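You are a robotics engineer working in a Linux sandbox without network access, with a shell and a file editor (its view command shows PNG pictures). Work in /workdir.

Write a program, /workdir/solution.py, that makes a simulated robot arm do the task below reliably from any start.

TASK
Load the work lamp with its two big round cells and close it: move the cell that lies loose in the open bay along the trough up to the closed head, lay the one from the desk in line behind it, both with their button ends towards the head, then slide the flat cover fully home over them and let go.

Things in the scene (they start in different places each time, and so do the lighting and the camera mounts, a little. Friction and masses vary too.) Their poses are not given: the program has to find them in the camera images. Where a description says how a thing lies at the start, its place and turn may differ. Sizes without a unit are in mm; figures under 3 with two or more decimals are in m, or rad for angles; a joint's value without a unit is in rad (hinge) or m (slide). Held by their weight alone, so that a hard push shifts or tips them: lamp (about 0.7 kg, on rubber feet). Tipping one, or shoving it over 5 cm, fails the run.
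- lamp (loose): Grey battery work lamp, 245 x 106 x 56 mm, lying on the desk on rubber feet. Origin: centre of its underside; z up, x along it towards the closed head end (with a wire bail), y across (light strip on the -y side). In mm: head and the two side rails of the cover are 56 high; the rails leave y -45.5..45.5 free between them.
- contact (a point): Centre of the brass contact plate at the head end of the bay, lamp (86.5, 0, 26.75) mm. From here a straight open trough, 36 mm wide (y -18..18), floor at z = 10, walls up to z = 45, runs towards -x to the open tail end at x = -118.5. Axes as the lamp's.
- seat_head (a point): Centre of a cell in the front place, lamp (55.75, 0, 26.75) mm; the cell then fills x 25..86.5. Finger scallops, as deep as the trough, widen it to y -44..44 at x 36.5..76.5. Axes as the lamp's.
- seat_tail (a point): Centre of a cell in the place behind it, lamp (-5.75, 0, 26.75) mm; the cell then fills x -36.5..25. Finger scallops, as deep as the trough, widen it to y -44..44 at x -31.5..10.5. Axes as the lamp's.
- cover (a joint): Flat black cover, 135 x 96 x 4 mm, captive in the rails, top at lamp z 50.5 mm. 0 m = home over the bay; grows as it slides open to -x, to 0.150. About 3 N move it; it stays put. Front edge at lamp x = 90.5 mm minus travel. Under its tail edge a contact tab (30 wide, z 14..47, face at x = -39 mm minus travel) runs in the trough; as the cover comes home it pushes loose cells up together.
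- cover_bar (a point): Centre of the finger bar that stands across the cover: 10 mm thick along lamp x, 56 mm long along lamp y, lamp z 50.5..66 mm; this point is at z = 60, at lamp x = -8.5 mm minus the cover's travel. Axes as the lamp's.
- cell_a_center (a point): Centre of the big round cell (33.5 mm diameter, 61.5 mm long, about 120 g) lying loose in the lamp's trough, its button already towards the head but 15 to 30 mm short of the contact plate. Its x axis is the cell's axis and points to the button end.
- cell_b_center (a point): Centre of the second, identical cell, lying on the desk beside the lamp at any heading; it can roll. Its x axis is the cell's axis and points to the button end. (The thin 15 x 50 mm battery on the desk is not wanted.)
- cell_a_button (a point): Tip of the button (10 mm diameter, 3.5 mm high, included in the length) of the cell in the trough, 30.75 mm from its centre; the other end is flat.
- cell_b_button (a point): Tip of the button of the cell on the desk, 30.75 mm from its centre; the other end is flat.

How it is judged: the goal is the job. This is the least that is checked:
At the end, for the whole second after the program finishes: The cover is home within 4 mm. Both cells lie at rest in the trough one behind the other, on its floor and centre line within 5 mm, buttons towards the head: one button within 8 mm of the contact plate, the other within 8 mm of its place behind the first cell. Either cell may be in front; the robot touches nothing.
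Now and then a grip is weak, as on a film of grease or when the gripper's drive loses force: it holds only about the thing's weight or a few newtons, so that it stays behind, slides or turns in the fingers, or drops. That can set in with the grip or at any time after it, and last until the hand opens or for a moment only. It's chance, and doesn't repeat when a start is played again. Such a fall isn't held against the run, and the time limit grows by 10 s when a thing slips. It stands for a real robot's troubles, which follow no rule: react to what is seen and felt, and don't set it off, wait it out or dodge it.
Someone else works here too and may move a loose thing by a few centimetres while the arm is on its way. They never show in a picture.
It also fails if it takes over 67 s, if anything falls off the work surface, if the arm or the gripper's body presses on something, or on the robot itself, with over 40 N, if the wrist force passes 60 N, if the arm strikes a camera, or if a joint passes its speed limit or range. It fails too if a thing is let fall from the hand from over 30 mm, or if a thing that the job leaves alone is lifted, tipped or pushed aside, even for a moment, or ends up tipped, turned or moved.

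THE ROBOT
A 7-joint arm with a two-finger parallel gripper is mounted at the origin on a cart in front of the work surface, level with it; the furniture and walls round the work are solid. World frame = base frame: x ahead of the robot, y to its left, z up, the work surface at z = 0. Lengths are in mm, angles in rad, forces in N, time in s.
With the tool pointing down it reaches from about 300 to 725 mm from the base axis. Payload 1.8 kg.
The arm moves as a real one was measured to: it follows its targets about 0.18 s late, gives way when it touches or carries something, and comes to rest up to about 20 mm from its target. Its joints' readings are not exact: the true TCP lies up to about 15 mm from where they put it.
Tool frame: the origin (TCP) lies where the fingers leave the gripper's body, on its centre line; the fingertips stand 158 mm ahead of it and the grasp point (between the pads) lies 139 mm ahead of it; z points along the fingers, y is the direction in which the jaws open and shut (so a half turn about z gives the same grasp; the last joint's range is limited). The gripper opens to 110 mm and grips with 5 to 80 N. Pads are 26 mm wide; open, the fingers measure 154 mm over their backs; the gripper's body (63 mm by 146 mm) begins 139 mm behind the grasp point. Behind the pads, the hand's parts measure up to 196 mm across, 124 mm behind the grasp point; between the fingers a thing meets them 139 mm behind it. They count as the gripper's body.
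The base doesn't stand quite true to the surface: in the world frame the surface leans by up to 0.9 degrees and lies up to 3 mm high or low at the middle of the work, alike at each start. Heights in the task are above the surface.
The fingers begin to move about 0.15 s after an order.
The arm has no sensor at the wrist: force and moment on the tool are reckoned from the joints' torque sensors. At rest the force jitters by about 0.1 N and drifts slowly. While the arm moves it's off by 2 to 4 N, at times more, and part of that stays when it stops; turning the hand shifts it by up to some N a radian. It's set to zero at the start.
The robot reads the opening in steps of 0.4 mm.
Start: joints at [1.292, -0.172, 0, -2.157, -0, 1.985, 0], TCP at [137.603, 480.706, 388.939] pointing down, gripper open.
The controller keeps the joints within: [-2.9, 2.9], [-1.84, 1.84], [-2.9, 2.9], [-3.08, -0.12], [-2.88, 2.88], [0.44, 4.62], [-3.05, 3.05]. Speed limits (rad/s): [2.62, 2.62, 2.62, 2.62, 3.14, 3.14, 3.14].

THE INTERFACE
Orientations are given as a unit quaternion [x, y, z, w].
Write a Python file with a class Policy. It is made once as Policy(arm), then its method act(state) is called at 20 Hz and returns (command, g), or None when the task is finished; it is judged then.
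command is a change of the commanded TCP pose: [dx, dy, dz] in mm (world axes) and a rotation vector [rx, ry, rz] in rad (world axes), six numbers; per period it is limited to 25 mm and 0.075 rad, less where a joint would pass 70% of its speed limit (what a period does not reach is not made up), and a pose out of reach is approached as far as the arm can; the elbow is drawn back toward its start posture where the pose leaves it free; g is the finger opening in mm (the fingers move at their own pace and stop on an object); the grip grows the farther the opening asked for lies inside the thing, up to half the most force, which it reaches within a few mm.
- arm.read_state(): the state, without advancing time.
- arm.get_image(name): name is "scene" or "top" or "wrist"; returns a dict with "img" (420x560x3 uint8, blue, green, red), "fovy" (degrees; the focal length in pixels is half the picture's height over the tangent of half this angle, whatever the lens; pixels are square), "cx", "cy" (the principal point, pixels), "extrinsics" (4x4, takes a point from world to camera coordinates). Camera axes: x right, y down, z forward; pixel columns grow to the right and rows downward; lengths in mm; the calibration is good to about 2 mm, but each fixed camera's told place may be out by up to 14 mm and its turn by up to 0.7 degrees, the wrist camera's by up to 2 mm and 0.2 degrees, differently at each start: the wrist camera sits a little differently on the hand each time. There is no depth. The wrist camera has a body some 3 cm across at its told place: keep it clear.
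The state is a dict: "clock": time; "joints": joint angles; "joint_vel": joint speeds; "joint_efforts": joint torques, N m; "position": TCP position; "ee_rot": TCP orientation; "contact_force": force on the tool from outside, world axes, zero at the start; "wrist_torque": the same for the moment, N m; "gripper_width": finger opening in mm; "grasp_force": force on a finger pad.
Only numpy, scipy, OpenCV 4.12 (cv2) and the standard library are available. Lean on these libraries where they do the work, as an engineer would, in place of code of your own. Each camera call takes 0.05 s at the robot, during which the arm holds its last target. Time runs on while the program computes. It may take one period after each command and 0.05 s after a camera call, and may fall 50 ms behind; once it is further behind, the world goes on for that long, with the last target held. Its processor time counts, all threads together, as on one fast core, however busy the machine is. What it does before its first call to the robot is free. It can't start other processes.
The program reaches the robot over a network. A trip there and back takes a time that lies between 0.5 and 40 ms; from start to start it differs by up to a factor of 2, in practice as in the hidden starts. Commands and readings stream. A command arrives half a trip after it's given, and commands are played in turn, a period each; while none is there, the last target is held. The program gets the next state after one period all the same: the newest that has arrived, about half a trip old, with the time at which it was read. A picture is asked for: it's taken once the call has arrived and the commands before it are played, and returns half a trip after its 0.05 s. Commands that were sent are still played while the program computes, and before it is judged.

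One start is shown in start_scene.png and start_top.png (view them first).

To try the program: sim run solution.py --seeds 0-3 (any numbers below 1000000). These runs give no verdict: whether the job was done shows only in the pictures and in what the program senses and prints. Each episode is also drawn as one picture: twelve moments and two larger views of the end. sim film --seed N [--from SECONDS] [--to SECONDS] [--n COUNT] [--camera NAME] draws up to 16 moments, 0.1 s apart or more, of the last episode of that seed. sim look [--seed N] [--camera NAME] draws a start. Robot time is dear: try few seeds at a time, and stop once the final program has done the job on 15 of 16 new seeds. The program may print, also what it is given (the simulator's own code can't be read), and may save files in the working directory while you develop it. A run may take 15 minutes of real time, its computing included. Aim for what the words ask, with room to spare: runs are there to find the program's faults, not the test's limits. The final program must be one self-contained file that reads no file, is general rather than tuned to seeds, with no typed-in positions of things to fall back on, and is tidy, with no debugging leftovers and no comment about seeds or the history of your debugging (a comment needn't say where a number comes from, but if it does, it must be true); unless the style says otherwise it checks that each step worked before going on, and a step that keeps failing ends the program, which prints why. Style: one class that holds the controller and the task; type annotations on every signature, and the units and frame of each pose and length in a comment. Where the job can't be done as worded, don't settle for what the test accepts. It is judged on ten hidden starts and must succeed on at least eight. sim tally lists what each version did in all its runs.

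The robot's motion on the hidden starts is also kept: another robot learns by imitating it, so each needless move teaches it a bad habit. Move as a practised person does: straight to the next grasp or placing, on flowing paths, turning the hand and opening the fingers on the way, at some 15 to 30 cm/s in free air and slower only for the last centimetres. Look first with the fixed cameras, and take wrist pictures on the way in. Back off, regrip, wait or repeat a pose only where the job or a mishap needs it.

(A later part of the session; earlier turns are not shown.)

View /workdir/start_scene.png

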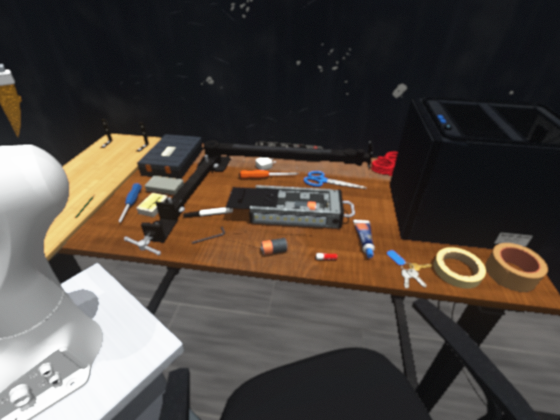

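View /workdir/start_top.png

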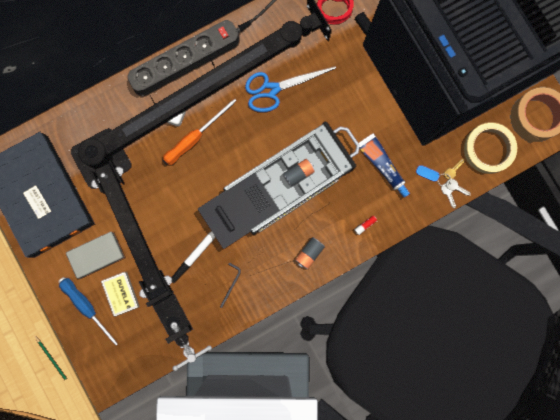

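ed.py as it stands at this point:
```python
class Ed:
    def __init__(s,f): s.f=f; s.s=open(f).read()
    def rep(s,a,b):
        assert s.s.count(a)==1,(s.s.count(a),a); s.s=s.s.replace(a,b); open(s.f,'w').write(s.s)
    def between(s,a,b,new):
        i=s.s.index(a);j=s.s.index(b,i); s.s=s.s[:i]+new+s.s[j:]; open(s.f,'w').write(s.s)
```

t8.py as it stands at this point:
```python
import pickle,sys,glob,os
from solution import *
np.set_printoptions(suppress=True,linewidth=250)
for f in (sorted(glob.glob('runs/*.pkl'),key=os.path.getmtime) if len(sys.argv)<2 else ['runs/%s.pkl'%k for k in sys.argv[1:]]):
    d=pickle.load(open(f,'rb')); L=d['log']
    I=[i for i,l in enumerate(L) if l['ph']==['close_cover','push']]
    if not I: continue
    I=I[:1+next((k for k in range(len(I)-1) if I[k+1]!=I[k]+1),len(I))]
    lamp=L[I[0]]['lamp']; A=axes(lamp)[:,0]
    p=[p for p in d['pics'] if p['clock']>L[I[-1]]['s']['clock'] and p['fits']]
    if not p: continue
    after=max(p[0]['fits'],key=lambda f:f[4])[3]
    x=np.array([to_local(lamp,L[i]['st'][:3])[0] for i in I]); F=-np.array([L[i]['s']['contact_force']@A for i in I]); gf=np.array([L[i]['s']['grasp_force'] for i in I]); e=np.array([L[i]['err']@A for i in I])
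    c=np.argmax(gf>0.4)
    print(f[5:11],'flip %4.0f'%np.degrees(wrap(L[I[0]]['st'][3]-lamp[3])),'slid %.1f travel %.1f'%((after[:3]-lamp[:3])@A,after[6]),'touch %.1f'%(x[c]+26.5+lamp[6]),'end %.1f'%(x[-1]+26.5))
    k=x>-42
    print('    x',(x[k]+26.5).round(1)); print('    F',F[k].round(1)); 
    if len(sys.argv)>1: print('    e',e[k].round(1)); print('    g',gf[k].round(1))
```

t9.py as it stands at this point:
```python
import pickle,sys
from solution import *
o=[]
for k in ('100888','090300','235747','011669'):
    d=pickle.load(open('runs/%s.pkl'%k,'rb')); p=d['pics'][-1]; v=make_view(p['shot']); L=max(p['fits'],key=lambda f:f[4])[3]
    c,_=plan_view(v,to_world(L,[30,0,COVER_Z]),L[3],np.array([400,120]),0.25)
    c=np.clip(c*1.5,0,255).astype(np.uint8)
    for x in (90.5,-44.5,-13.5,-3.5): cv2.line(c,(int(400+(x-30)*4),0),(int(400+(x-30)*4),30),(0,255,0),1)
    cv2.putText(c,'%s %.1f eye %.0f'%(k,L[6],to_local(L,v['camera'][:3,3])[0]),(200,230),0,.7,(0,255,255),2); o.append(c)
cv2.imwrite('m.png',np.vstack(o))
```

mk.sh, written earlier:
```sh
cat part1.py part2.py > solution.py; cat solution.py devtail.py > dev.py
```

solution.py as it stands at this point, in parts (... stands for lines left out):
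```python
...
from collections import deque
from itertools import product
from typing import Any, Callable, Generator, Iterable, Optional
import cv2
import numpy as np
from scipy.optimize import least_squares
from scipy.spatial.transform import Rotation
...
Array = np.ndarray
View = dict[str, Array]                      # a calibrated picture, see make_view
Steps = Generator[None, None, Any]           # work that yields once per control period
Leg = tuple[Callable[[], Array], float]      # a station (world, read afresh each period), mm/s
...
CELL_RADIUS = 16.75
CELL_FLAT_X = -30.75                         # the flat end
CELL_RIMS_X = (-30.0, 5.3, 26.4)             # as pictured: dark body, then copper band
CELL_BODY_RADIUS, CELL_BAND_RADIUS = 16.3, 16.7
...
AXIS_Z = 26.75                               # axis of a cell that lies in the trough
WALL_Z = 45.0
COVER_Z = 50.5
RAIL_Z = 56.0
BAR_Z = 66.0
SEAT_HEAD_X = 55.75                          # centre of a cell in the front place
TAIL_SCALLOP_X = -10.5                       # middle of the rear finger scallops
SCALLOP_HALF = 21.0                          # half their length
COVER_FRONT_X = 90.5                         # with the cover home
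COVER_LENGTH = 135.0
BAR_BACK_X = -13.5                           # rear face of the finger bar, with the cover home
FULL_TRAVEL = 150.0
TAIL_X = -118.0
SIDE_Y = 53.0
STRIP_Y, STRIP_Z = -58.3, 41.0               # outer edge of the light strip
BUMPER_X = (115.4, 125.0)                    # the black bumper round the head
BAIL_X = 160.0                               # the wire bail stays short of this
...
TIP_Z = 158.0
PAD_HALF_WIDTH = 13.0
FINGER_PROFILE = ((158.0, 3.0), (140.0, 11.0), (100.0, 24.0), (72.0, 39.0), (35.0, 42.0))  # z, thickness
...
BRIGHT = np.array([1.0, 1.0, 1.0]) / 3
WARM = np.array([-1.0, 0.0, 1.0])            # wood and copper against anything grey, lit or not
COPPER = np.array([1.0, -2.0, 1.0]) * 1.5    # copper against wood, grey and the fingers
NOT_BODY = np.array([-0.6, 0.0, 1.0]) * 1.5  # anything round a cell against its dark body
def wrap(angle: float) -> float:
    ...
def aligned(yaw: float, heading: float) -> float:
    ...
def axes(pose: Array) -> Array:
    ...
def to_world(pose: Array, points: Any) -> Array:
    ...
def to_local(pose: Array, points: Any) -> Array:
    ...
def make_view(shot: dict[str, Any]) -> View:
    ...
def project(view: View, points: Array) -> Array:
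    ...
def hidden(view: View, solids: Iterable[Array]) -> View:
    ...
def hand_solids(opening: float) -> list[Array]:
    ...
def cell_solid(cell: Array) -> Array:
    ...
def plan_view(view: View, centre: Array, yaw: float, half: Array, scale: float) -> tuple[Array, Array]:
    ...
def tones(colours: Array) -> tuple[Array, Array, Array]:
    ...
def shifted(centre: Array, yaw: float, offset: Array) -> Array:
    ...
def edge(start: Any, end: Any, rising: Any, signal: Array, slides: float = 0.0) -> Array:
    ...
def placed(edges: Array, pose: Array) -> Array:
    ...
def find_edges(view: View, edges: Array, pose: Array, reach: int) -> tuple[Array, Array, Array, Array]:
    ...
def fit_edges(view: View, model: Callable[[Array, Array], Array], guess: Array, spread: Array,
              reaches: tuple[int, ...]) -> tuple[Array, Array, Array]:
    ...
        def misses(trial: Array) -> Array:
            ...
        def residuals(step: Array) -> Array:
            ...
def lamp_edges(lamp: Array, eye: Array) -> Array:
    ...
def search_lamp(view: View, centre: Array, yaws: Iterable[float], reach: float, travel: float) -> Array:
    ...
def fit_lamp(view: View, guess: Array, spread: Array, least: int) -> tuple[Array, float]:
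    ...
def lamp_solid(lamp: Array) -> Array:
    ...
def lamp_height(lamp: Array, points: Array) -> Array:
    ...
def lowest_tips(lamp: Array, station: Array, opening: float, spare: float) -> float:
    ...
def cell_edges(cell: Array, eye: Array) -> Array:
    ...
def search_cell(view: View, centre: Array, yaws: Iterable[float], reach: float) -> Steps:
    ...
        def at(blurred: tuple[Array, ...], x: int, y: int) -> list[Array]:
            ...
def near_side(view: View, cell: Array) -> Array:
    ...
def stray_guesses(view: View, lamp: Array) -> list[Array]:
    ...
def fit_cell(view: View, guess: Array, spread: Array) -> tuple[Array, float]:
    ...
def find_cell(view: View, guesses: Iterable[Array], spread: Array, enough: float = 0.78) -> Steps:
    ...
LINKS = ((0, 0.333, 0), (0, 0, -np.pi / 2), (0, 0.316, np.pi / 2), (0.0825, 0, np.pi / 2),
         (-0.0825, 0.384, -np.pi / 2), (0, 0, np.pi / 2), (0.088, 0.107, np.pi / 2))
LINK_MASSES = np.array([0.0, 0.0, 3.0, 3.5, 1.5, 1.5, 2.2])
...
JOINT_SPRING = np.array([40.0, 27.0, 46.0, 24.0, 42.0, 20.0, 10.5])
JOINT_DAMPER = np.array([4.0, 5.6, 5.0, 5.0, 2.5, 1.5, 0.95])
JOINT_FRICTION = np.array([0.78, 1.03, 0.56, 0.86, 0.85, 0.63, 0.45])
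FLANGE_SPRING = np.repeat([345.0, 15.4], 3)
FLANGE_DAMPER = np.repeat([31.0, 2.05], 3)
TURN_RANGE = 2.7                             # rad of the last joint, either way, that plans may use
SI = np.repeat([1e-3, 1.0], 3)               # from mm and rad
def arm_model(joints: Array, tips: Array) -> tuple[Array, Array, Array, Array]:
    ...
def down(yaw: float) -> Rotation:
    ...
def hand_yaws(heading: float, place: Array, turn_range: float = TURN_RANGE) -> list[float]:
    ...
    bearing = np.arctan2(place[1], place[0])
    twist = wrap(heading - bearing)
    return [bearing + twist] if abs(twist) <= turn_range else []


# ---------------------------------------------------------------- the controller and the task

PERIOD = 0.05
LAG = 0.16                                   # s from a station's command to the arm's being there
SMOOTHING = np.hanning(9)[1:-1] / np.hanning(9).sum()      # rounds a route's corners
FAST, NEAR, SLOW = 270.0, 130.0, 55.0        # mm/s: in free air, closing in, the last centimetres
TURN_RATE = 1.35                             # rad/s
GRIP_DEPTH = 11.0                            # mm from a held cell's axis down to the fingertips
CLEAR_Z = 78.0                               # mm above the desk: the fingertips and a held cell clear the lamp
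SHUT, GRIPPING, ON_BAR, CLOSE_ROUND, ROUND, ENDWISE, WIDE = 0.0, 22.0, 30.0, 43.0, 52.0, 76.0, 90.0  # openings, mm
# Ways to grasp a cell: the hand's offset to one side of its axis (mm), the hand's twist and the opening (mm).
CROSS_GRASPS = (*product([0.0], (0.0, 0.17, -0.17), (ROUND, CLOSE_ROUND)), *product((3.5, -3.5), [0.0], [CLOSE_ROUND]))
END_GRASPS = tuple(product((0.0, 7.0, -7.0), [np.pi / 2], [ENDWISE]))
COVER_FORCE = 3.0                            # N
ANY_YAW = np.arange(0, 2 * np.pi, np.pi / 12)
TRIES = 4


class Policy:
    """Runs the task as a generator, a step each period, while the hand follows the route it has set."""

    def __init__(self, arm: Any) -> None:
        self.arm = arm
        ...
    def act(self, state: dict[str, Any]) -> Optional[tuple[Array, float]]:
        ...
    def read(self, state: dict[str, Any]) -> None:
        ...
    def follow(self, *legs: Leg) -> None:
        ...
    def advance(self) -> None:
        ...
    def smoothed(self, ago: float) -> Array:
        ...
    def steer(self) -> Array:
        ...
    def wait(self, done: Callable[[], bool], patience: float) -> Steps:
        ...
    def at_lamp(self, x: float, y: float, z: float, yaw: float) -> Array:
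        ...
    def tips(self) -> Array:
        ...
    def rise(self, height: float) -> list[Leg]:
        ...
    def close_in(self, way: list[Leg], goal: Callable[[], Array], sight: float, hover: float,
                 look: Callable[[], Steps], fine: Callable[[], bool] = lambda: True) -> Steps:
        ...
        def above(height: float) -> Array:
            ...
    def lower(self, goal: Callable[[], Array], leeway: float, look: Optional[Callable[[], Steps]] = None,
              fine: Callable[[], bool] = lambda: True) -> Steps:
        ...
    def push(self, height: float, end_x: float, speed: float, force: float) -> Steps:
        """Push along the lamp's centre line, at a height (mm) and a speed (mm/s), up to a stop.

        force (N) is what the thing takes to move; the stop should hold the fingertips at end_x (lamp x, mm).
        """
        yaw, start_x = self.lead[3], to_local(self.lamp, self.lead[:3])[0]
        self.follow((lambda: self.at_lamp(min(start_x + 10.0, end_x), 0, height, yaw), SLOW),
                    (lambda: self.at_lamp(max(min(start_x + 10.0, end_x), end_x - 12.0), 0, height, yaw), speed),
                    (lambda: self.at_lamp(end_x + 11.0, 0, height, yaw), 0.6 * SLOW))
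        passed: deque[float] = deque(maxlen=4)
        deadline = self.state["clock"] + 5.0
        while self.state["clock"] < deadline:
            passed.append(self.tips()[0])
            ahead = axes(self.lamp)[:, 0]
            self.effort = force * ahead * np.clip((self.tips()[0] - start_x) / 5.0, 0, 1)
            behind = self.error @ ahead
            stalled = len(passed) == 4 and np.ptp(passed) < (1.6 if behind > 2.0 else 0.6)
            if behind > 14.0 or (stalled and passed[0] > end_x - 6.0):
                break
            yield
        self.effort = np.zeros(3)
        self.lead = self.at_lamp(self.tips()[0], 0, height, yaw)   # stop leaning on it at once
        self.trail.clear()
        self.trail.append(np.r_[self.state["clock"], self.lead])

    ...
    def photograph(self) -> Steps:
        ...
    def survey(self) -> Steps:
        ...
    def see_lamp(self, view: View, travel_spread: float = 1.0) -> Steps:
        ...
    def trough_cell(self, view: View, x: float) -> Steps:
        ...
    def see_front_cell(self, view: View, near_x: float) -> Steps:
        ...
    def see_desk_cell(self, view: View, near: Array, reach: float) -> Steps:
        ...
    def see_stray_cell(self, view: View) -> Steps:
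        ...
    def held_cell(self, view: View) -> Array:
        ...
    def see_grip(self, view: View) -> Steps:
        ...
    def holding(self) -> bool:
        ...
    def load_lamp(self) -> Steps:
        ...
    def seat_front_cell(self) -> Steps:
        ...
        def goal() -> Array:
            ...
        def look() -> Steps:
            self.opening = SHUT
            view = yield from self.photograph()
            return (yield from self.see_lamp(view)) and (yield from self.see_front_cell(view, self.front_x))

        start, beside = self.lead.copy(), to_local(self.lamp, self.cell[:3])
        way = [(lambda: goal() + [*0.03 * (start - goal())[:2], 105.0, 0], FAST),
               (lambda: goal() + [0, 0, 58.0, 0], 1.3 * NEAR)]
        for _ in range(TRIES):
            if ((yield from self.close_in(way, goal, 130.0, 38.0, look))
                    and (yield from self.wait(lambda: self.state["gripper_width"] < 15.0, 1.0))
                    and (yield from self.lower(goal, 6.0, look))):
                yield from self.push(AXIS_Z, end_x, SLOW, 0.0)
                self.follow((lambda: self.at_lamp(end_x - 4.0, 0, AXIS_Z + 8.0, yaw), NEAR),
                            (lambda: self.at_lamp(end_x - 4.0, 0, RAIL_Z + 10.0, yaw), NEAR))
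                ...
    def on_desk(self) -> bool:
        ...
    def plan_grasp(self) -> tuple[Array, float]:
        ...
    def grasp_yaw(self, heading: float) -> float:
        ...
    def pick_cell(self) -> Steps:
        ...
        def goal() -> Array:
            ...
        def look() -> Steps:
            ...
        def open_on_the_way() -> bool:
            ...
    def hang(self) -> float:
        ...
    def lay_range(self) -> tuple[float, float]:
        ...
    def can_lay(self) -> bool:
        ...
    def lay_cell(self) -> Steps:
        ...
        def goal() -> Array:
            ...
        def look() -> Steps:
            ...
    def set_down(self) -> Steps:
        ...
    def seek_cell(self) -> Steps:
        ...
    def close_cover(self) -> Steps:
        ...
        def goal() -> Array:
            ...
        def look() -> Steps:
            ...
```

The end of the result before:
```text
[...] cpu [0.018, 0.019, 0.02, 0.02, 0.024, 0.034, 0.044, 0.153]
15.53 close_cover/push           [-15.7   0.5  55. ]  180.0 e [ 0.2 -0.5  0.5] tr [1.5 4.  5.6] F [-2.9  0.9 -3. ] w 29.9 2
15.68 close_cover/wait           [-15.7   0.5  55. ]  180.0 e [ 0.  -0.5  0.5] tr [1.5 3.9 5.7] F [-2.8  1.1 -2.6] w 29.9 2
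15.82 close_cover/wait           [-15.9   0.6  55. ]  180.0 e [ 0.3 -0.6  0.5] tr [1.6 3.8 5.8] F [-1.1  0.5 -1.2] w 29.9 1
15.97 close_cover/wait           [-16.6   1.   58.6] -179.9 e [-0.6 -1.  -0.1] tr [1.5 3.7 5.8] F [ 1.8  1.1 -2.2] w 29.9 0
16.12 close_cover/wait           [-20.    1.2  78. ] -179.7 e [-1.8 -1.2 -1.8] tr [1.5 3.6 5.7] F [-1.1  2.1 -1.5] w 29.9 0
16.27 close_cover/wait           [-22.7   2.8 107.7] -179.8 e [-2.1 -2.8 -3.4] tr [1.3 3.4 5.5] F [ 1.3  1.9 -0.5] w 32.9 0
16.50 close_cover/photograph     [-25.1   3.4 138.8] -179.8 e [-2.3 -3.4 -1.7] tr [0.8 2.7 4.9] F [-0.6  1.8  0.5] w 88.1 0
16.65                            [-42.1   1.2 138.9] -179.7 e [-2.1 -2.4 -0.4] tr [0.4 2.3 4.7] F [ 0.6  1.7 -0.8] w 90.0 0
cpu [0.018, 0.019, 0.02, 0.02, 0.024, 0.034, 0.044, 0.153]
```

```bash
cd /workdir && python3 - <<'EOF'
from ed import Ed
e=Ed('part3.py')
e.rep("end_x + 11.0","end_x + 9.5")
e.rep("(1.6 if behind > 2.0 else 0.6)","(2.6 if behind > 1.5 else 0.6)")
EOF
sh mk.sh; sed -n '/def push/,/seeing and feeling/p' solution.py; sim run dev.py --seeds 16,20,21 | tee o.txt; ids=$(grep LOG o.txt | awk '{print $2}'); python3 t8.py $ids
```

```text
    def push(self, height: float, end_x: float, speed: float, force: float) -> Steps:
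        """Push along the lamp's centre line, at a height (mm) and a speed (mm/s), up to a stop.

        force (N) is what the thing takes to move; the stop should hold the fingertips at end_x (lamp x, mm).
        """
        yaw, start_x = self.lead[3], to_local(self.lamp, self.lead[:3])[0]
        self.follow((lambda: self.at_lamp(min(start_x + 10.0, end_x), 0, height, yaw), SLOW),
                    (lambda: self.at_lamp(max(min(start_x + 10.0, end_x), end_x - 12.0), 0, height, yaw), speed),
                    (lambda: self.at_lamp(end_x + 9.5, 0, height, yaw), 0.6 * SLOW))
        passed: deque[float] = deque(maxlen=4)
        deadline = self.state["clock"] + 5.0
        while self.state["clock"] < deadline:
            passed.append(self.tips()[0])
            ahead = axes(self.lamp)[:, 0]
            self.effort = force * ahead * np.clip((self.tips()[0] - start_x) / 5.0, 0, 1)
            behind = self.error @ ahead
            stalled = len(passed) == 4 and np.ptp(passed) < (2.6 if behind > 1.5 else 0.6)
            if behind > 14.0 or (stalled and passed[0] > end_x - 6.0):
                break
            yield
        self.effort = np.zeros(3)
        self.lead = self.at_lamp(self.tips()[0], 0, height, yaw)   # stop leaning on it at once
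        self.trail.clear()
        self.trail.append(np.r_[self.state["clock"], self.lead])

    # ------------------------------------------------------------ seeing and feeling
seed 16: ran (17.37 s, 0.11 s of it while the program computed)
  peaks (forces smoothed over 0.04 s; joint_speed as a share of its limit): {'wrist_N': 7.22, 'joint_speed': 0.51}
  printed:
    LOG 349453 survey@0.1 seat_front_cell@0.3 pick_cell@5.7 lay_cell@8.3 close_cover@11.6 front 55.6 travel 2.0
      |y| in lamp 4.0  min z 5.3  cover z 54.5..55.8 stall -27.0  grip [1.06e+00 5.00e-01 1.30e+01 1.00e-02] F 40  flip-end -180 pics 14 cpu 0.036 q7 1.99
seed 20: ran (17.11 s, 0.17 s of it while the program computed)
  peaks (forces smoothed over 0.04 s; joint_speed as a share of its limit): {'wrist_N': 3.85, 'joint_speed': 0.4}
  printed:
    LOG 351162 survey@0.1 seat_front_cell@0.4 pick_cell@5.6 lay_cell@8.1 close_cover@11.0 front 55.8 travel 0.0
      |y| in lamp 3.7  min z 5.9  cover z 54.5..55.7 stall -19.9  grip [-1.420e+00 -2.600e-01  1.081e+01  1.000e-02] F 40  flip-end 0 pics 14 cpu 0.035 q7 1.88
seed 21: ran (17.98 s, 0.14 s of it while the program computed)
  peaks (forces smoothed over 0.04 s; joint_speed as a share of its limit): {'wrist_N': 5.46, 'joint_speed': 0.41}
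  printed:
    LOG 350280 survey@0.1 seat_front_cell@0.4 pick_cell@5.4 lay_cell@7.8 close_cover@12.1 front 55.6 travel 1.9
      |y| in lamp 3.3  min z 4.9  cover z 54.7..55.9 stall -26.1  grip [-0.76  0.   12.35 -0.02] F 40  flip-end -180 pics 14 cpu 0.037 q7 1.93
seed 16 drawn, picture: /workdir/pics/film_46_16.png
seed 20 drawn, picture: /workdir/pics/film_46_20.png
seed 21 drawn, picture: /workdir/pics/film_46_21.png
3 run
349453 flip -180 slid 8.7 travel 2.0 touch -3.0 end -0.5
    x [-13.4  -9.9  -7.2  -5.2  -3.6  -2.4  -1.4  -0.9  -0.5]
    F [1.6 2.7 3.4 3.2 2.5 2.7 2.5 3.5 4.1]
    e [-0.9 -1.1 -1.4 -1.6 -1.4 -1.  -0.3  0.8  2. ]
    g [1.4 1.4 1.3 1.4 1.5 1.4 1.7 2.  1.9]
351162 flip    0 slid 8.1 travel 0.0 touch 1.8 end 6.6
    x [-11.5  -8.4  -6.1  -4.2  -2.8  -1.6  -0.6   0.5   1.8   2.8   3.7   4.8   5.7   6.6]
    F [-7.6 -6.6 -7.3 -7.5 -6.2 -5.8 -5.4 -5.8 -5.4 -5.2 -5.2 -5.8 -5.8 -5.8]
    e [-1.5 -1.7 -1.8 -1.9 -1.7 -1.2 -0.6 -0.1  0.3  1.   1.7  2.1  2.3  2.3]
    g [1.4 1.3 1.3 1.3 1.7 1.4 1.4 1.4 1.4 2.  1.8 1.8 1.8 1.8]
350280 flip -180 slid 5.1 travel 1.9 touch -1.3 end 0.4
    x [-13.6  -9.9  -7.   -4.8  -3.2  -1.8  -0.7   0.2   0.4   0.4]
    F [3.3 3.  3.8 4.4 3.9 3.7 4.  6.2 5.9 6.2]
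    e [-0.8 -1.2 -1.6 -2.  -2.  -1.7 -1.1 -0.4  1.1  2.7]
    g [1.4 1.4 1.3 1.6 1.4 1.5 1.5 2.6 2.2 2.4]
```

```bash
cd /workdir && sed -i "s/for k in (.*):/for k in ('350280','349453','235747','268461','351162'):/; s/o.append(c)/o.append(c); print(k,L.round(3))/" t9.py && python3 t9.py
```

View /workdir/m.png

```text
350280 [ 5.86972e+02 -7.86970e+01  2.63600e+00  4.96700e+00 -6.00000e-03
  4.00000e-03  1.92000e+00]
349453 [ 6.40851e+02 -5.92070e+01  2.47000e+00  5.08200e+00 -3.00000e-03
  2.00000e-03  2.02400e+00]
235747 [ 6.16604e+02 -7.20700e+00  3.21600e+00  5.09600e+00 -4.00000e-03
  3.00000e-03  8.37000e-01]
268461 [ 6.16991e+02 -2.83290e+01  3.18200e+00  5.27600e+00 -3.00000e-03
 -3.00000e-03  4.25000e-01]
351162 [ 5.58074e+02 -1.22116e+02  3.80400e+00  5.16200e+00 -8.00000e-03
  2.00000e-03  3.40000e-02]
```

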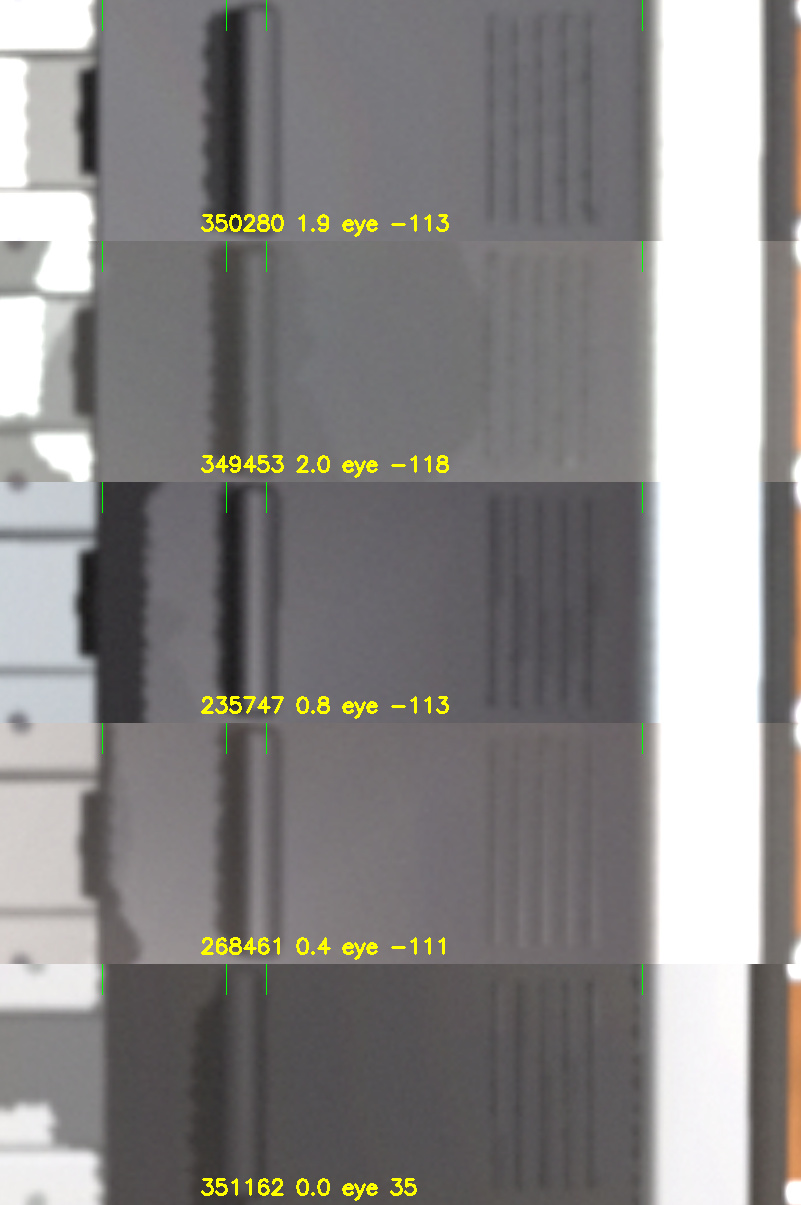

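```bash
cd /workdir && python3 - <<'EOF'
from ed import Ed
e=Ed('part3.py')
e.rep("(lambda: self.at_lamp(end_x - 4.0, 0, AXIS_Z + 8.0, yaw), NEAR)","(lambda: self.at_lamp(end_x - 6.0, 0, AXIS_Z + 4.0, yaw), NEAR)")
e.rep("(lambda: self.at_lamp(end_x - 4.0, 0, RAIL_Z + 10.0, yaw), NEAR)","(lambda: self.at_lamp(end_x - 6.0, 0, RAIL_Z + 10.0, yaw), NEAR)")
e.rep("PERIOD = 0.05\n","PERIOD = 0.05                                # s\n")
e.rep('''SHUT, GRIPPING, ON_BAR, CLOSE_ROUND, ROUND, ENDWISE, WIDE = 0.0, 22.0, 30.0, 43.0, 52.0, 76.0, 90.0  # openings, mm
''','''# Finger openings (mm).
SHUT, GRIPPING, ON_BAR, CLOSE_ROUND, ROUND, ENDWISE, WIDE = 0.0, 22.0, 30.0, 43.0, 52.0, 76.0, 90.0
''')
e.rep("COVER_FORCE = 3.0                            # N\n","")
e.rep("# Finger openings (mm).","COVER_FORCE = 3.0                            # N that the cover takes to slide\n\n# Finger openings (mm).")
e.rep("ANY_YAW = np.arange(0, 2 * np.pi, np.pi / 12)\nTRIES = 4\n","")
e.rep("that the cover takes to slide\n","that the cover takes to slide\nANY_YAW = np.arange(0, 2 * np.pi, np.pi / 12)\nTRIES = 4\n")
e.rep("# Ways to grasp","\n# Ways to grasp")
EOF
sh mk.sh; sed -n '/^# -* the arm/,/^class Policy/p' solution.py | tail -32; sed -n '/-- the task/,$p' solution.py | tail -n +2 | sed -n '/def load_lamp/,$p'
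```

```text
    return Rotation.from_euler("ZX", [yaw, np.pi])


def hand_yaws(heading: float, place: Array, turn_range: float = TURN_RANGE) -> list[float]:
    """The hand's yaw for a heading (world) at a place (world mm), if that keeps the last joint in a range."""
    bearing = np.arctan2(place[1], place[0])
    twist = wrap(heading - bearing)
    return [bearing + twist] if abs(twist) <= turn_range else []


# ---------------------------------------------------------------- the controller and the task

PERIOD = 0.05                                # s
LAG = 0.16                                   # s from a station's command to the arm's being there
SMOOTHING = np.hanning(9)[1:-1] / np.hanning(9).sum()      # rounds a route's corners
FAST, NEAR, SLOW = 270.0, 130.0, 55.0        # mm/s: in free air, closing in, the last centimetres
TURN_RATE = 1.35                             # rad/s
GRIP_DEPTH = 11.0                            # mm from a held cell's axis down to the fingertips
CLEAR_Z = 78.0                               # mm above the desk: the fingertips and a held cell clear the lamp
COVER_FORCE = 3.0                            # N that the cover takes to slide
ANY_YAW = np.arange(0, 2 * np.pi, np.pi / 12)
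TRIES = 4

# Finger openings (mm).
SHUT, GRIPPING, ON_BAR, CLOSE_ROUND, ROUND, ENDWISE, WIDE = 0.0, 22.0, 30.0, 43.0, 52.0, 76.0, 90.0

# Ways to grasp a cell: the hand's offset to one side of its axis (mm), the hand's twist and the opening (mm).
CROSS_GRASPS = (*product([0.0], (0.0, 0.17, -0.17), (ROUND, CLOSE_ROUND)), *product((3.5, -3.5), [0.0], [CLOSE_ROUND]))
END_GRASPS = tuple(product((0.0, 7.0, -7.0), [np.pi / 2], [ENDWISE]))


class Policy:
    def load_lamp(self) -> Steps:
        """The whole job."""
        yield from self.survey()
        x, y, _ = to_local(self.lamp, self.cell[:3])
        self.spot = np.array([x, np.copysign(max(abs(y), SIDE_Y + 65.0), y), 0.0])
        for _ in range(2 * TRIES):
            if self.front_x < SEAT_HEAD_X - 3.0:
                yield from self.seat_front_cell()
            if (yield from self.pick_cell()) and (yield from self.lay_cell()):
                break
            if self.holding():
                yield from self.set_down()
            if (yield from self.seek_cell()):
                break
        else:
            raise RuntimeError("the second cell could not be laid in the trough")
        yield from self.close_cover()

    def seat_front_cell(self) -> Steps:
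        """Push the cell in the trough up to the head with the closed fingers."""
        end_x = SEAT_HEAD_X + CELL_FLAT_X - PAD_HALF_WIDTH
        yaw = (hand_yaws(self.lamp[3], self.lamp) or hand_yaws(self.lamp[3] + np.pi, self.lamp))[0]

        def goal() -> Array:
            """Just behind the cell, or midway between it and the cover if there is little room."""
            flat_x, cover_x = self.front_x + CELL_FLAT_X, COVER_FRONT_X - self.lamp[6]
            return self.at_lamp(max(flat_x - PAD_HALF_WIDTH - 8.0, (flat_x + cover_x) / 2), 0, AXIS_Z, yaw)

        def look() -> Steps:
            self.opening = SHUT
            view = yield from self.photograph()
            return (yield from self.see_lamp(view)) and (yield from self.see_front_cell(view, self.front_x))

        start, beside = self.lead.copy(), to_local(self.lamp, self.cell[:3])
        way = [(lambda: goal() + [*0.03 * (start - goal())[:2], 105.0, 0], FAST),
               (lambda: goal() + [0, 0, 58.0, 0], 1.3 * NEAR)]
        for _ in range(TRIES):
            if ((yield from self.close_in(way, goal, 130.0, 38.0, look))
                    and (yield from self.wait(lambda: self.state["gripper_width"] < 15.0, 1.0))
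                    and (yield from self.lower(goal, 6.0, look))):
                yield from self.push(AXIS_Z, end_x, SLOW, 0.0)
                self.follow((lambda: self.at_lamp(end_x - 6.0, 0, AXIS_Z + 4.0, yaw), NEAR),
                            (lambda: self.at_lamp(end_x - 6.0, 0, RAIL_Z + 10.0, yaw), NEAR))
                view = yield from self.photograph()
                yield from self.see_lamp(view)
                if (yield from self.see_front_cell(view, SEAT_HEAD_X - 10.0)) and self.front_x > SEAT_HEAD_X - 2.5:
                    self.cell[:3] = to_world(self.lamp, beside)    # sheds the top camera's error
                    if self.on_desk():
                        yield from self.see_desk_cell(view, self.cell[:3], 80.0)
                    return
            way = self.rise(CLEAR_Z)
        raise RuntimeError("the cell in the trough could not be pushed up to the head")

    def on_desk(self) -> bool:
        """Whether the second cell was last seen on the desk rather than on the lamp."""
        return self.cell[2] - self.lamp[2] < CELL_RADIUS + 8.0 and not lamp_height(self.lamp, self.cell[None, :3])[0]

    def plan_grasp(self) -> tuple[Array, float]:
        """The plainest grasp in which the fingers get below the second cell's axis, clear of the lamp.

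        Returns the step from the cell's place and yaw to the station (world mm, rad), and the opening (mm).
        """
        for spare, along in product((3.5, 1.5, -2.0), sorted(np.linspace(-18, 18, 13), key=abs)):
            endwise = END_GRASPS if along == 0 and abs(self.cell[4]) < 0.2 else ()
            for across, twist, opening in CROSS_GRASPS + endwise:
                station = np.r_[to_world(self.cell, [along, across, 0]), self.cell[3] + twist]
                depth = station[2] - self.lamp[2] - lowest_tips(self.lamp, station, opening, spare) - 2.0
                if depth > 4.0:
                    return station - self.cell[:4] - [0, 0, min(depth, GRIP_DEPTH), 0], opening
        raise RuntimeError("the second cell lies where the fingers can't get round it")

    def grasp_yaw(self, heading: float) -> float:
        """Of the two yaws along a heading (world), the one that turns the hand least from here to the trough."""
        options = [(abs(yaw - self.lead[3]) + abs(lay - yaw) + 0.1 * flip, yaw) for flip in (0.0, np.pi)
                   for yaw in hand_yaws(heading + flip, self.cell)
                   for lay in hand_yaws(self.lamp[3] + flip, self.lamp)]
        if not options:
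            raise RuntimeError("the hand can't turn far enough to lay the cell")
        return min(options)[1]

    def pick_cell(self) -> Steps:
        """Grasp the second cell; returns whether it is firmly held."""
        step, opening = self.plan_grasp()
        yaw = self.grasp_yaw(self.cell[3] + step[3])

        def goal() -> Array:
            return np.r_[self.cell[:3] + step[:3], aligned(yaw, self.cell[3] + step[3])]

        def look() -> Steps:
            nonlocal step, opening, yaw
            view = yield from self.photograph()
            heading = self.cell[3] + step[3]
            if self.on_desk():
                seen = yield from self.see_desk_cell(view, self.cell[:3], 80.0)
            else:
                seen = (yield from self.see_lamp(view)) and (yield from self.see_stray_cell(view))
            if self.station[2] > self.cell[2] + CELL_RADIUS + 10.0:
                step, opening = self.plan_grasp()
            if abs(wrap(self.cell[3] + step[3] - heading)) > 0.2:
                yaw = self.grasp_yaw(self.cell[3] + step[3])
                turned = np.r_[goal()[:2], self.lamp[2] + RAIL_Z + 10.0, yaw]
                self.follow(*self.rise(RAIL_Z + 10.0), (lambda: turned, FAST), self.route[-1])
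            return seen

        def open_on_the_way() -> bool:
            if self.tips()[2] > RAIL_Z or self.opening > SHUT:
                self.opening = opening
            return True

        way = list(self.route) if len(self.route) > 1 else self.rise(RAIL_Z + 10.0)
        start = self.lead.copy()
        way.append((lambda: np.r_[0.85 * start[:2] + 0.15 * goal()[:2], max(start[2], self.lamp[2] + CLEAR_Z),
                                  0.85 * start[3] + 0.15 * goal()[3]], FAST))
        if not ((yield from self.close_in(way, goal, 30.0, 38.0, look, open_on_the_way))
                and (yield from self.lower(goal, 6.0, look, open_on_the_way))):
            return False
        turn = np.pi / 2 * round(wrap(self.cell[3] - self.station[3]) / (np.pi / 2))
        x, _, z = to_local(np.r_[goal(), 0, 0], self.cell[:3])
        self.grip = np.array([x, 0.0, z, turn, self.cell[4], 0.0])
        for _ in range(2):
            self.opening = GRIPPING
            if (yield from self.wait(lambda: self.holding() and self.state["grasp_force"] > 15.0, 0.8)):
                return True
            self.opening = opening
            yield from self.wait(lambda: self.state["gripper_width"] > opening - 4.0, 0.8)
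        return False

    def hang(self) -> float:
        """How far (mm) the held cell's lowest point lies below its centre."""
        return -CELL_FLAT_X * abs(np.sin(self.grip[4])) + CELL_RADIUS * abs(np.cos(self.grip[4]))

    def lay_range(self) -> tuple[float, float]:
        """From where to where (lamp x, mm) the held cell's centre can go down between the cover and the
        front cell, with the fingers in the rear scallops.
        """
        middle, play = TAIL_SCALLOP_X + self.grip[0] * np.cos(self.grip[3]), SCALLOP_HALF - PAD_HALF_WIDTH
        return (max(middle - play, COVER_FRONT_X - self.lamp[6] - CELL_FLAT_X),
                min(middle + play, self.front_x + 2 * CELL_FLAT_X))

    def can_lay(self) -> bool:
        """Whether a cell is held, and so that it fits into its place."""
        first, last = self.lay_range()
        return self.holding() and last - first > 4.0 and max(abs(np.sin(self.grip[3:5]))) < 0.3

    def lay_cell(self) -> Steps:
        """Carry the held cell to the place behind the first and let go; returns whether it lies there."""
        if not self.can_lay():
            return False
        yaw = hand_yaws(self.lamp[3] - np.pi * round(self.grip[3] / np.pi), self.lamp, np.pi)[0]

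        def goal() -> Array:
            height = AXIS_Z + max(0.0, self.hang() - CELL_RADIUS - 2.0)
            station = self.at_lamp(np.mean(self.lay_range()), 0, height, yaw)
            station[:3] -= Rotation.from_euler("z", station[3]).apply(self.grip[:3])
            return station

        def look() -> Steps:
            view = yield from self.photograph()
            gripped = yield from self.see_grip(view)
            view = hidden(view, [cell_solid(self.held_cell(view))])
            seen = yield from self.see_lamp(view)
            if attempt:
                yield from self.see_front_cell(view, self.front_x)
            return seen and gripped

        start, (_, y, z) = self.lead.copy(), self.tips()
        drift = np.clip(0.5 * (abs(y) - 95.0) / np.linalg.norm((goal() - start)[:2]), 0, 0.3)
        self.follow((lambda: start + [0, 0, 22.0, 0], NEAR),
                    (lambda: start + [*drift * (goal() - start)[:2], max(CLEAR_Z - z, 25.0),
                                      np.clip(goal()[3] - start[3], -0.5, 0.5) * (drift > 0)], 1.3 * NEAR))
        yield from self.see_grip((yield from self.photograph()))
        way = list(self.route)
        for attempt in range(TRIES):
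            if (self.can_lay() and (yield from self.close_in(way, goal, 35.0, 38.0, look, self.can_lay))
                    and (yield from self.lower(goal, 12.0, look, self.can_lay))):
                break
            way = self.rise(CLEAR_Z)
        else:
            return False
        self.opening = CLOSE_ROUND
        yield from self.wait(lambda: self.state["gripper_width"] > 2 * CELL_RADIUS + 1.0, 1.0)
        self.follow(*self.rise(CLEAR_Z))
        yield from self.wait(lambda: self.tips()[2] > AXIS_Z - GRIP_DEPTH + 4.0, 0.5)
        view = yield from self.photograph()
        yield from self.see_lamp(view)
        return (yield from self.trough_cell(view, TAIL_SCALLOP_X)) is not None

    def set_down(self) -> Steps:
        """Put a cell that can't be laid as it is held back on the desk, to be taken afresh."""
        place = to_world(self.lamp, self.spot)
        place[2] = self.lamp[2] + self.hang() - self.grip[2]
        place = np.r_[place, (hand_yaws(self.lead[3], place) or hand_yaws(self.lead[3] + np.pi, place))[0]]
        over = place + [0, 0, CLEAR_Z, 0]
        self.follow(*self.rise(over[2] - self.lamp[2]), (lambda: over, FAST))
        yield from self.wait(lambda: np.linalg.norm((self.station - over)[:2]) < 15.0 or not self.holding(), 5.0)
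        if self.holding() and not (yield from self.lower(lambda: place, 28.0, None, self.holding)) and self.holding():
            raise RuntimeError("the second cell could not be set down on the desk")
        self.opening = self.state["gripper_width"] + 12.0
        yield from self.wait(lambda: self.state["gripper_width"] > self.opening - 3.0, 0.8)

    def seek_cell(self) -> Steps:
        """Find the second cell again after a mishap; returns whether it lies in its place after all."""
        for height in (CLEAR_Z + 20.0, 190.0, 300.0):
            self.follow(*self.rise(height))
            yield from self.wait(lambda: self.tips()[2] > CLEAR_Z - 10.0, 2.0)
            self.opening = WIDE
            yield from self.wait(lambda: self.tips()[2] > height - 8.0 and self.state["gripper_width"] > WIDE - 3, 2.0)
            last = None
            for _ in range(4 * TRIES):
                view = yield from self.photograph()
                lamp_seen = yield from self.see_lamp(view, 3.0)
                if lamp_seen:
                    yield from self.see_front_cell(view, self.front_x)
                    if (yield from self.trough_cell(view, TAIL_SCALLOP_X)) is not None:
                        return True
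                near = (self.station if last is None else last)[:3]
                if not ((yield from self.see_desk_cell(view, near, 1.2 * height))
                        or (lamp_seen and (yield from self.see_stray_cell(view)))):
                    break
                if last is not None and np.linalg.norm((self.cell - last)[:2]) < 3.0:
                    return False
                last = self.cell.copy()
        raise RuntimeError("the second cell is nowhere to be seen at rest")

    def close_cover(self) -> Steps:
        """Push the cover home by its bar with both fingertips, and lift the hand clear."""
        yaw = min((yaw for flip in (0.0, np.pi) for yaw in hand_yaws(self.lamp[3] + flip, self.lamp)),
                  key=lambda yaw: abs(yaw - self.lead[3]))
        end_x, height = BAR_BACK_X - PAD_HALF_WIDTH, COVER_Z + 5.0

        def goal() -> Array:
            return self.at_lamp(end_x - self.lamp[6] - 8.0, 0, height, yaw)

        def look() -> Steps:
            self.opening = ON_BAR
            return (yield from self.see_lamp((yield from self.photograph())))

        for _ in range(TRIES):
            start, travel = self.lead.copy(), self.lamp[6]
            way = [*self.rise(RAIL_Z + 10.0), (lambda: goal() + [*0.7 * (start - goal())[:2], 38.0, 0], FAST)]
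            pushed = (yield from self.close_in(way, goal, 60.0, 18.0, look)) and (yield from self.lower(goal, 3.0))
            if pushed:
                yield from self.push(height, end_x, NEAR, COVER_FORCE)
                self.lamp[6] = np.clip(end_x - self.tips()[0], 0.0, travel)
            x, _, z = self.tips()
            self.follow((lambda: self.at_lamp(x - 6.0, 0, max(z, BAR_Z), yaw), NEAR),
                        (lambda: self.at_lamp(x - 12.0, 0, 140.0, yaw), 1.5 * NEAR))
            yield from self.wait(lambda: self.tips()[2] > BAR_Z, 1.5)
            self.opening = WIDE
            yield from self.wait(lambda: self.tips()[2] > 132.0, 1.5)
            if (yield from self.see_lamp((yield from self.photograph()), 5.0)) and self.lamp[6] < 3.0:
                return
            if pushed and self.lamp[6] > travel - 1.0:                 # more pushing would only shove the lamp
                break
        raise RuntimeError("the cover could not be pushed home")
```

```bash
cd /workdir && python3 - <<'EOF'
from ed import Ed
e=Ed('part3.py')
e.rep('''                break
            if self.holding():
                yield from self.set_down()
''','''                break
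            print(f"At {self.state['clock']:.1f} s the second cell is not in its place yet; taking another look.")
            if self.holding():
                yield from self.set_down()
''')
e.rep('''        yield from self.close_cover()
''','''        yield from self.close_cover()
        print(f"Done: both cells are in, and the cover is seen {self.lamp[6]:.1f} mm from home.")
''')
EOF
sh mk.sh; sim run solution.py --seeds 22-27
```

```text
seed 22: ran (16.42 s, 0.11 s of it while the program computed)
  peaks (forces smoothed over 0.04 s; joint_speed as a share of its limit): {'wrist_N': 4.44, 'joint_speed': 0.29}
  printed:
    Done: both cells are in, and the cover is seen -0.9 mm from home.
seed 23: ran (17.62 s, 0.11 s of it while the program computed)
  peaks (forces smoothed over 0.04 s; joint_speed as a share of its limit): {'wrist_N': 5.28, 'joint_speed': 0.42}
  printed:
    Done: both cells are in, and the cover is seen 0.5 mm from home.
seed 24: ran (18.89 s, 0.12 s of it while the program computed)
  peaks (forces smoothed over 0.04 s; joint_speed as a share of its limit): {'wrist_N': 3.86, 'joint_speed': 0.4}
  printed:
    Done: both cells are in, and the cover is seen 1.7 mm from home.
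seed 25: ran (16.85 s, 0.12 s of it while the program computed)
  peaks (forces smoothed over 0.04 s; joint_speed as a share of its limit): {'wrist_N': 3.71, 'joint_speed': 0.41}
  printed:
    Done: both cells are in, and the cover is seen -0.5 mm from home.
seed 26: ran (19.21 s, 0.09 s of it while the program computed)
  peaks (forces smoothed over 0.04 s; joint_speed as a share of its limit): {'wrist_N': 4.18, 'joint_speed': 0.41}
  printed:
    Done: both cells are in, and the cover is seen 1.1 mm from home.
seed 27: ran (18.27 s, 0.12 s of it while the program computed)
  peaks (forces smoothed over 0.04 s; joint_speed as a share of its limit): {'wrist_N': 4.29, 'joint_speed': 0.41}
  printed:
    Done: both cells are in, and the cover is seen 2.0 mm from home.
seed 22 drawn, picture: /workdir/pics/film_52_22.png
seed 23 drawn, picture: /workdir/pics/film_52_23.png
seed 24 drawn, picture: /workdir/pics/film_52_24.png
seed 25 drawn, picture: /workdir/pics/film_52_25.png
seed 26 drawn, picture: /workdir/pics/film_52_26.png
seed 27 drawn, picture: /workdir/pics/film_52_27.png
6 run
```

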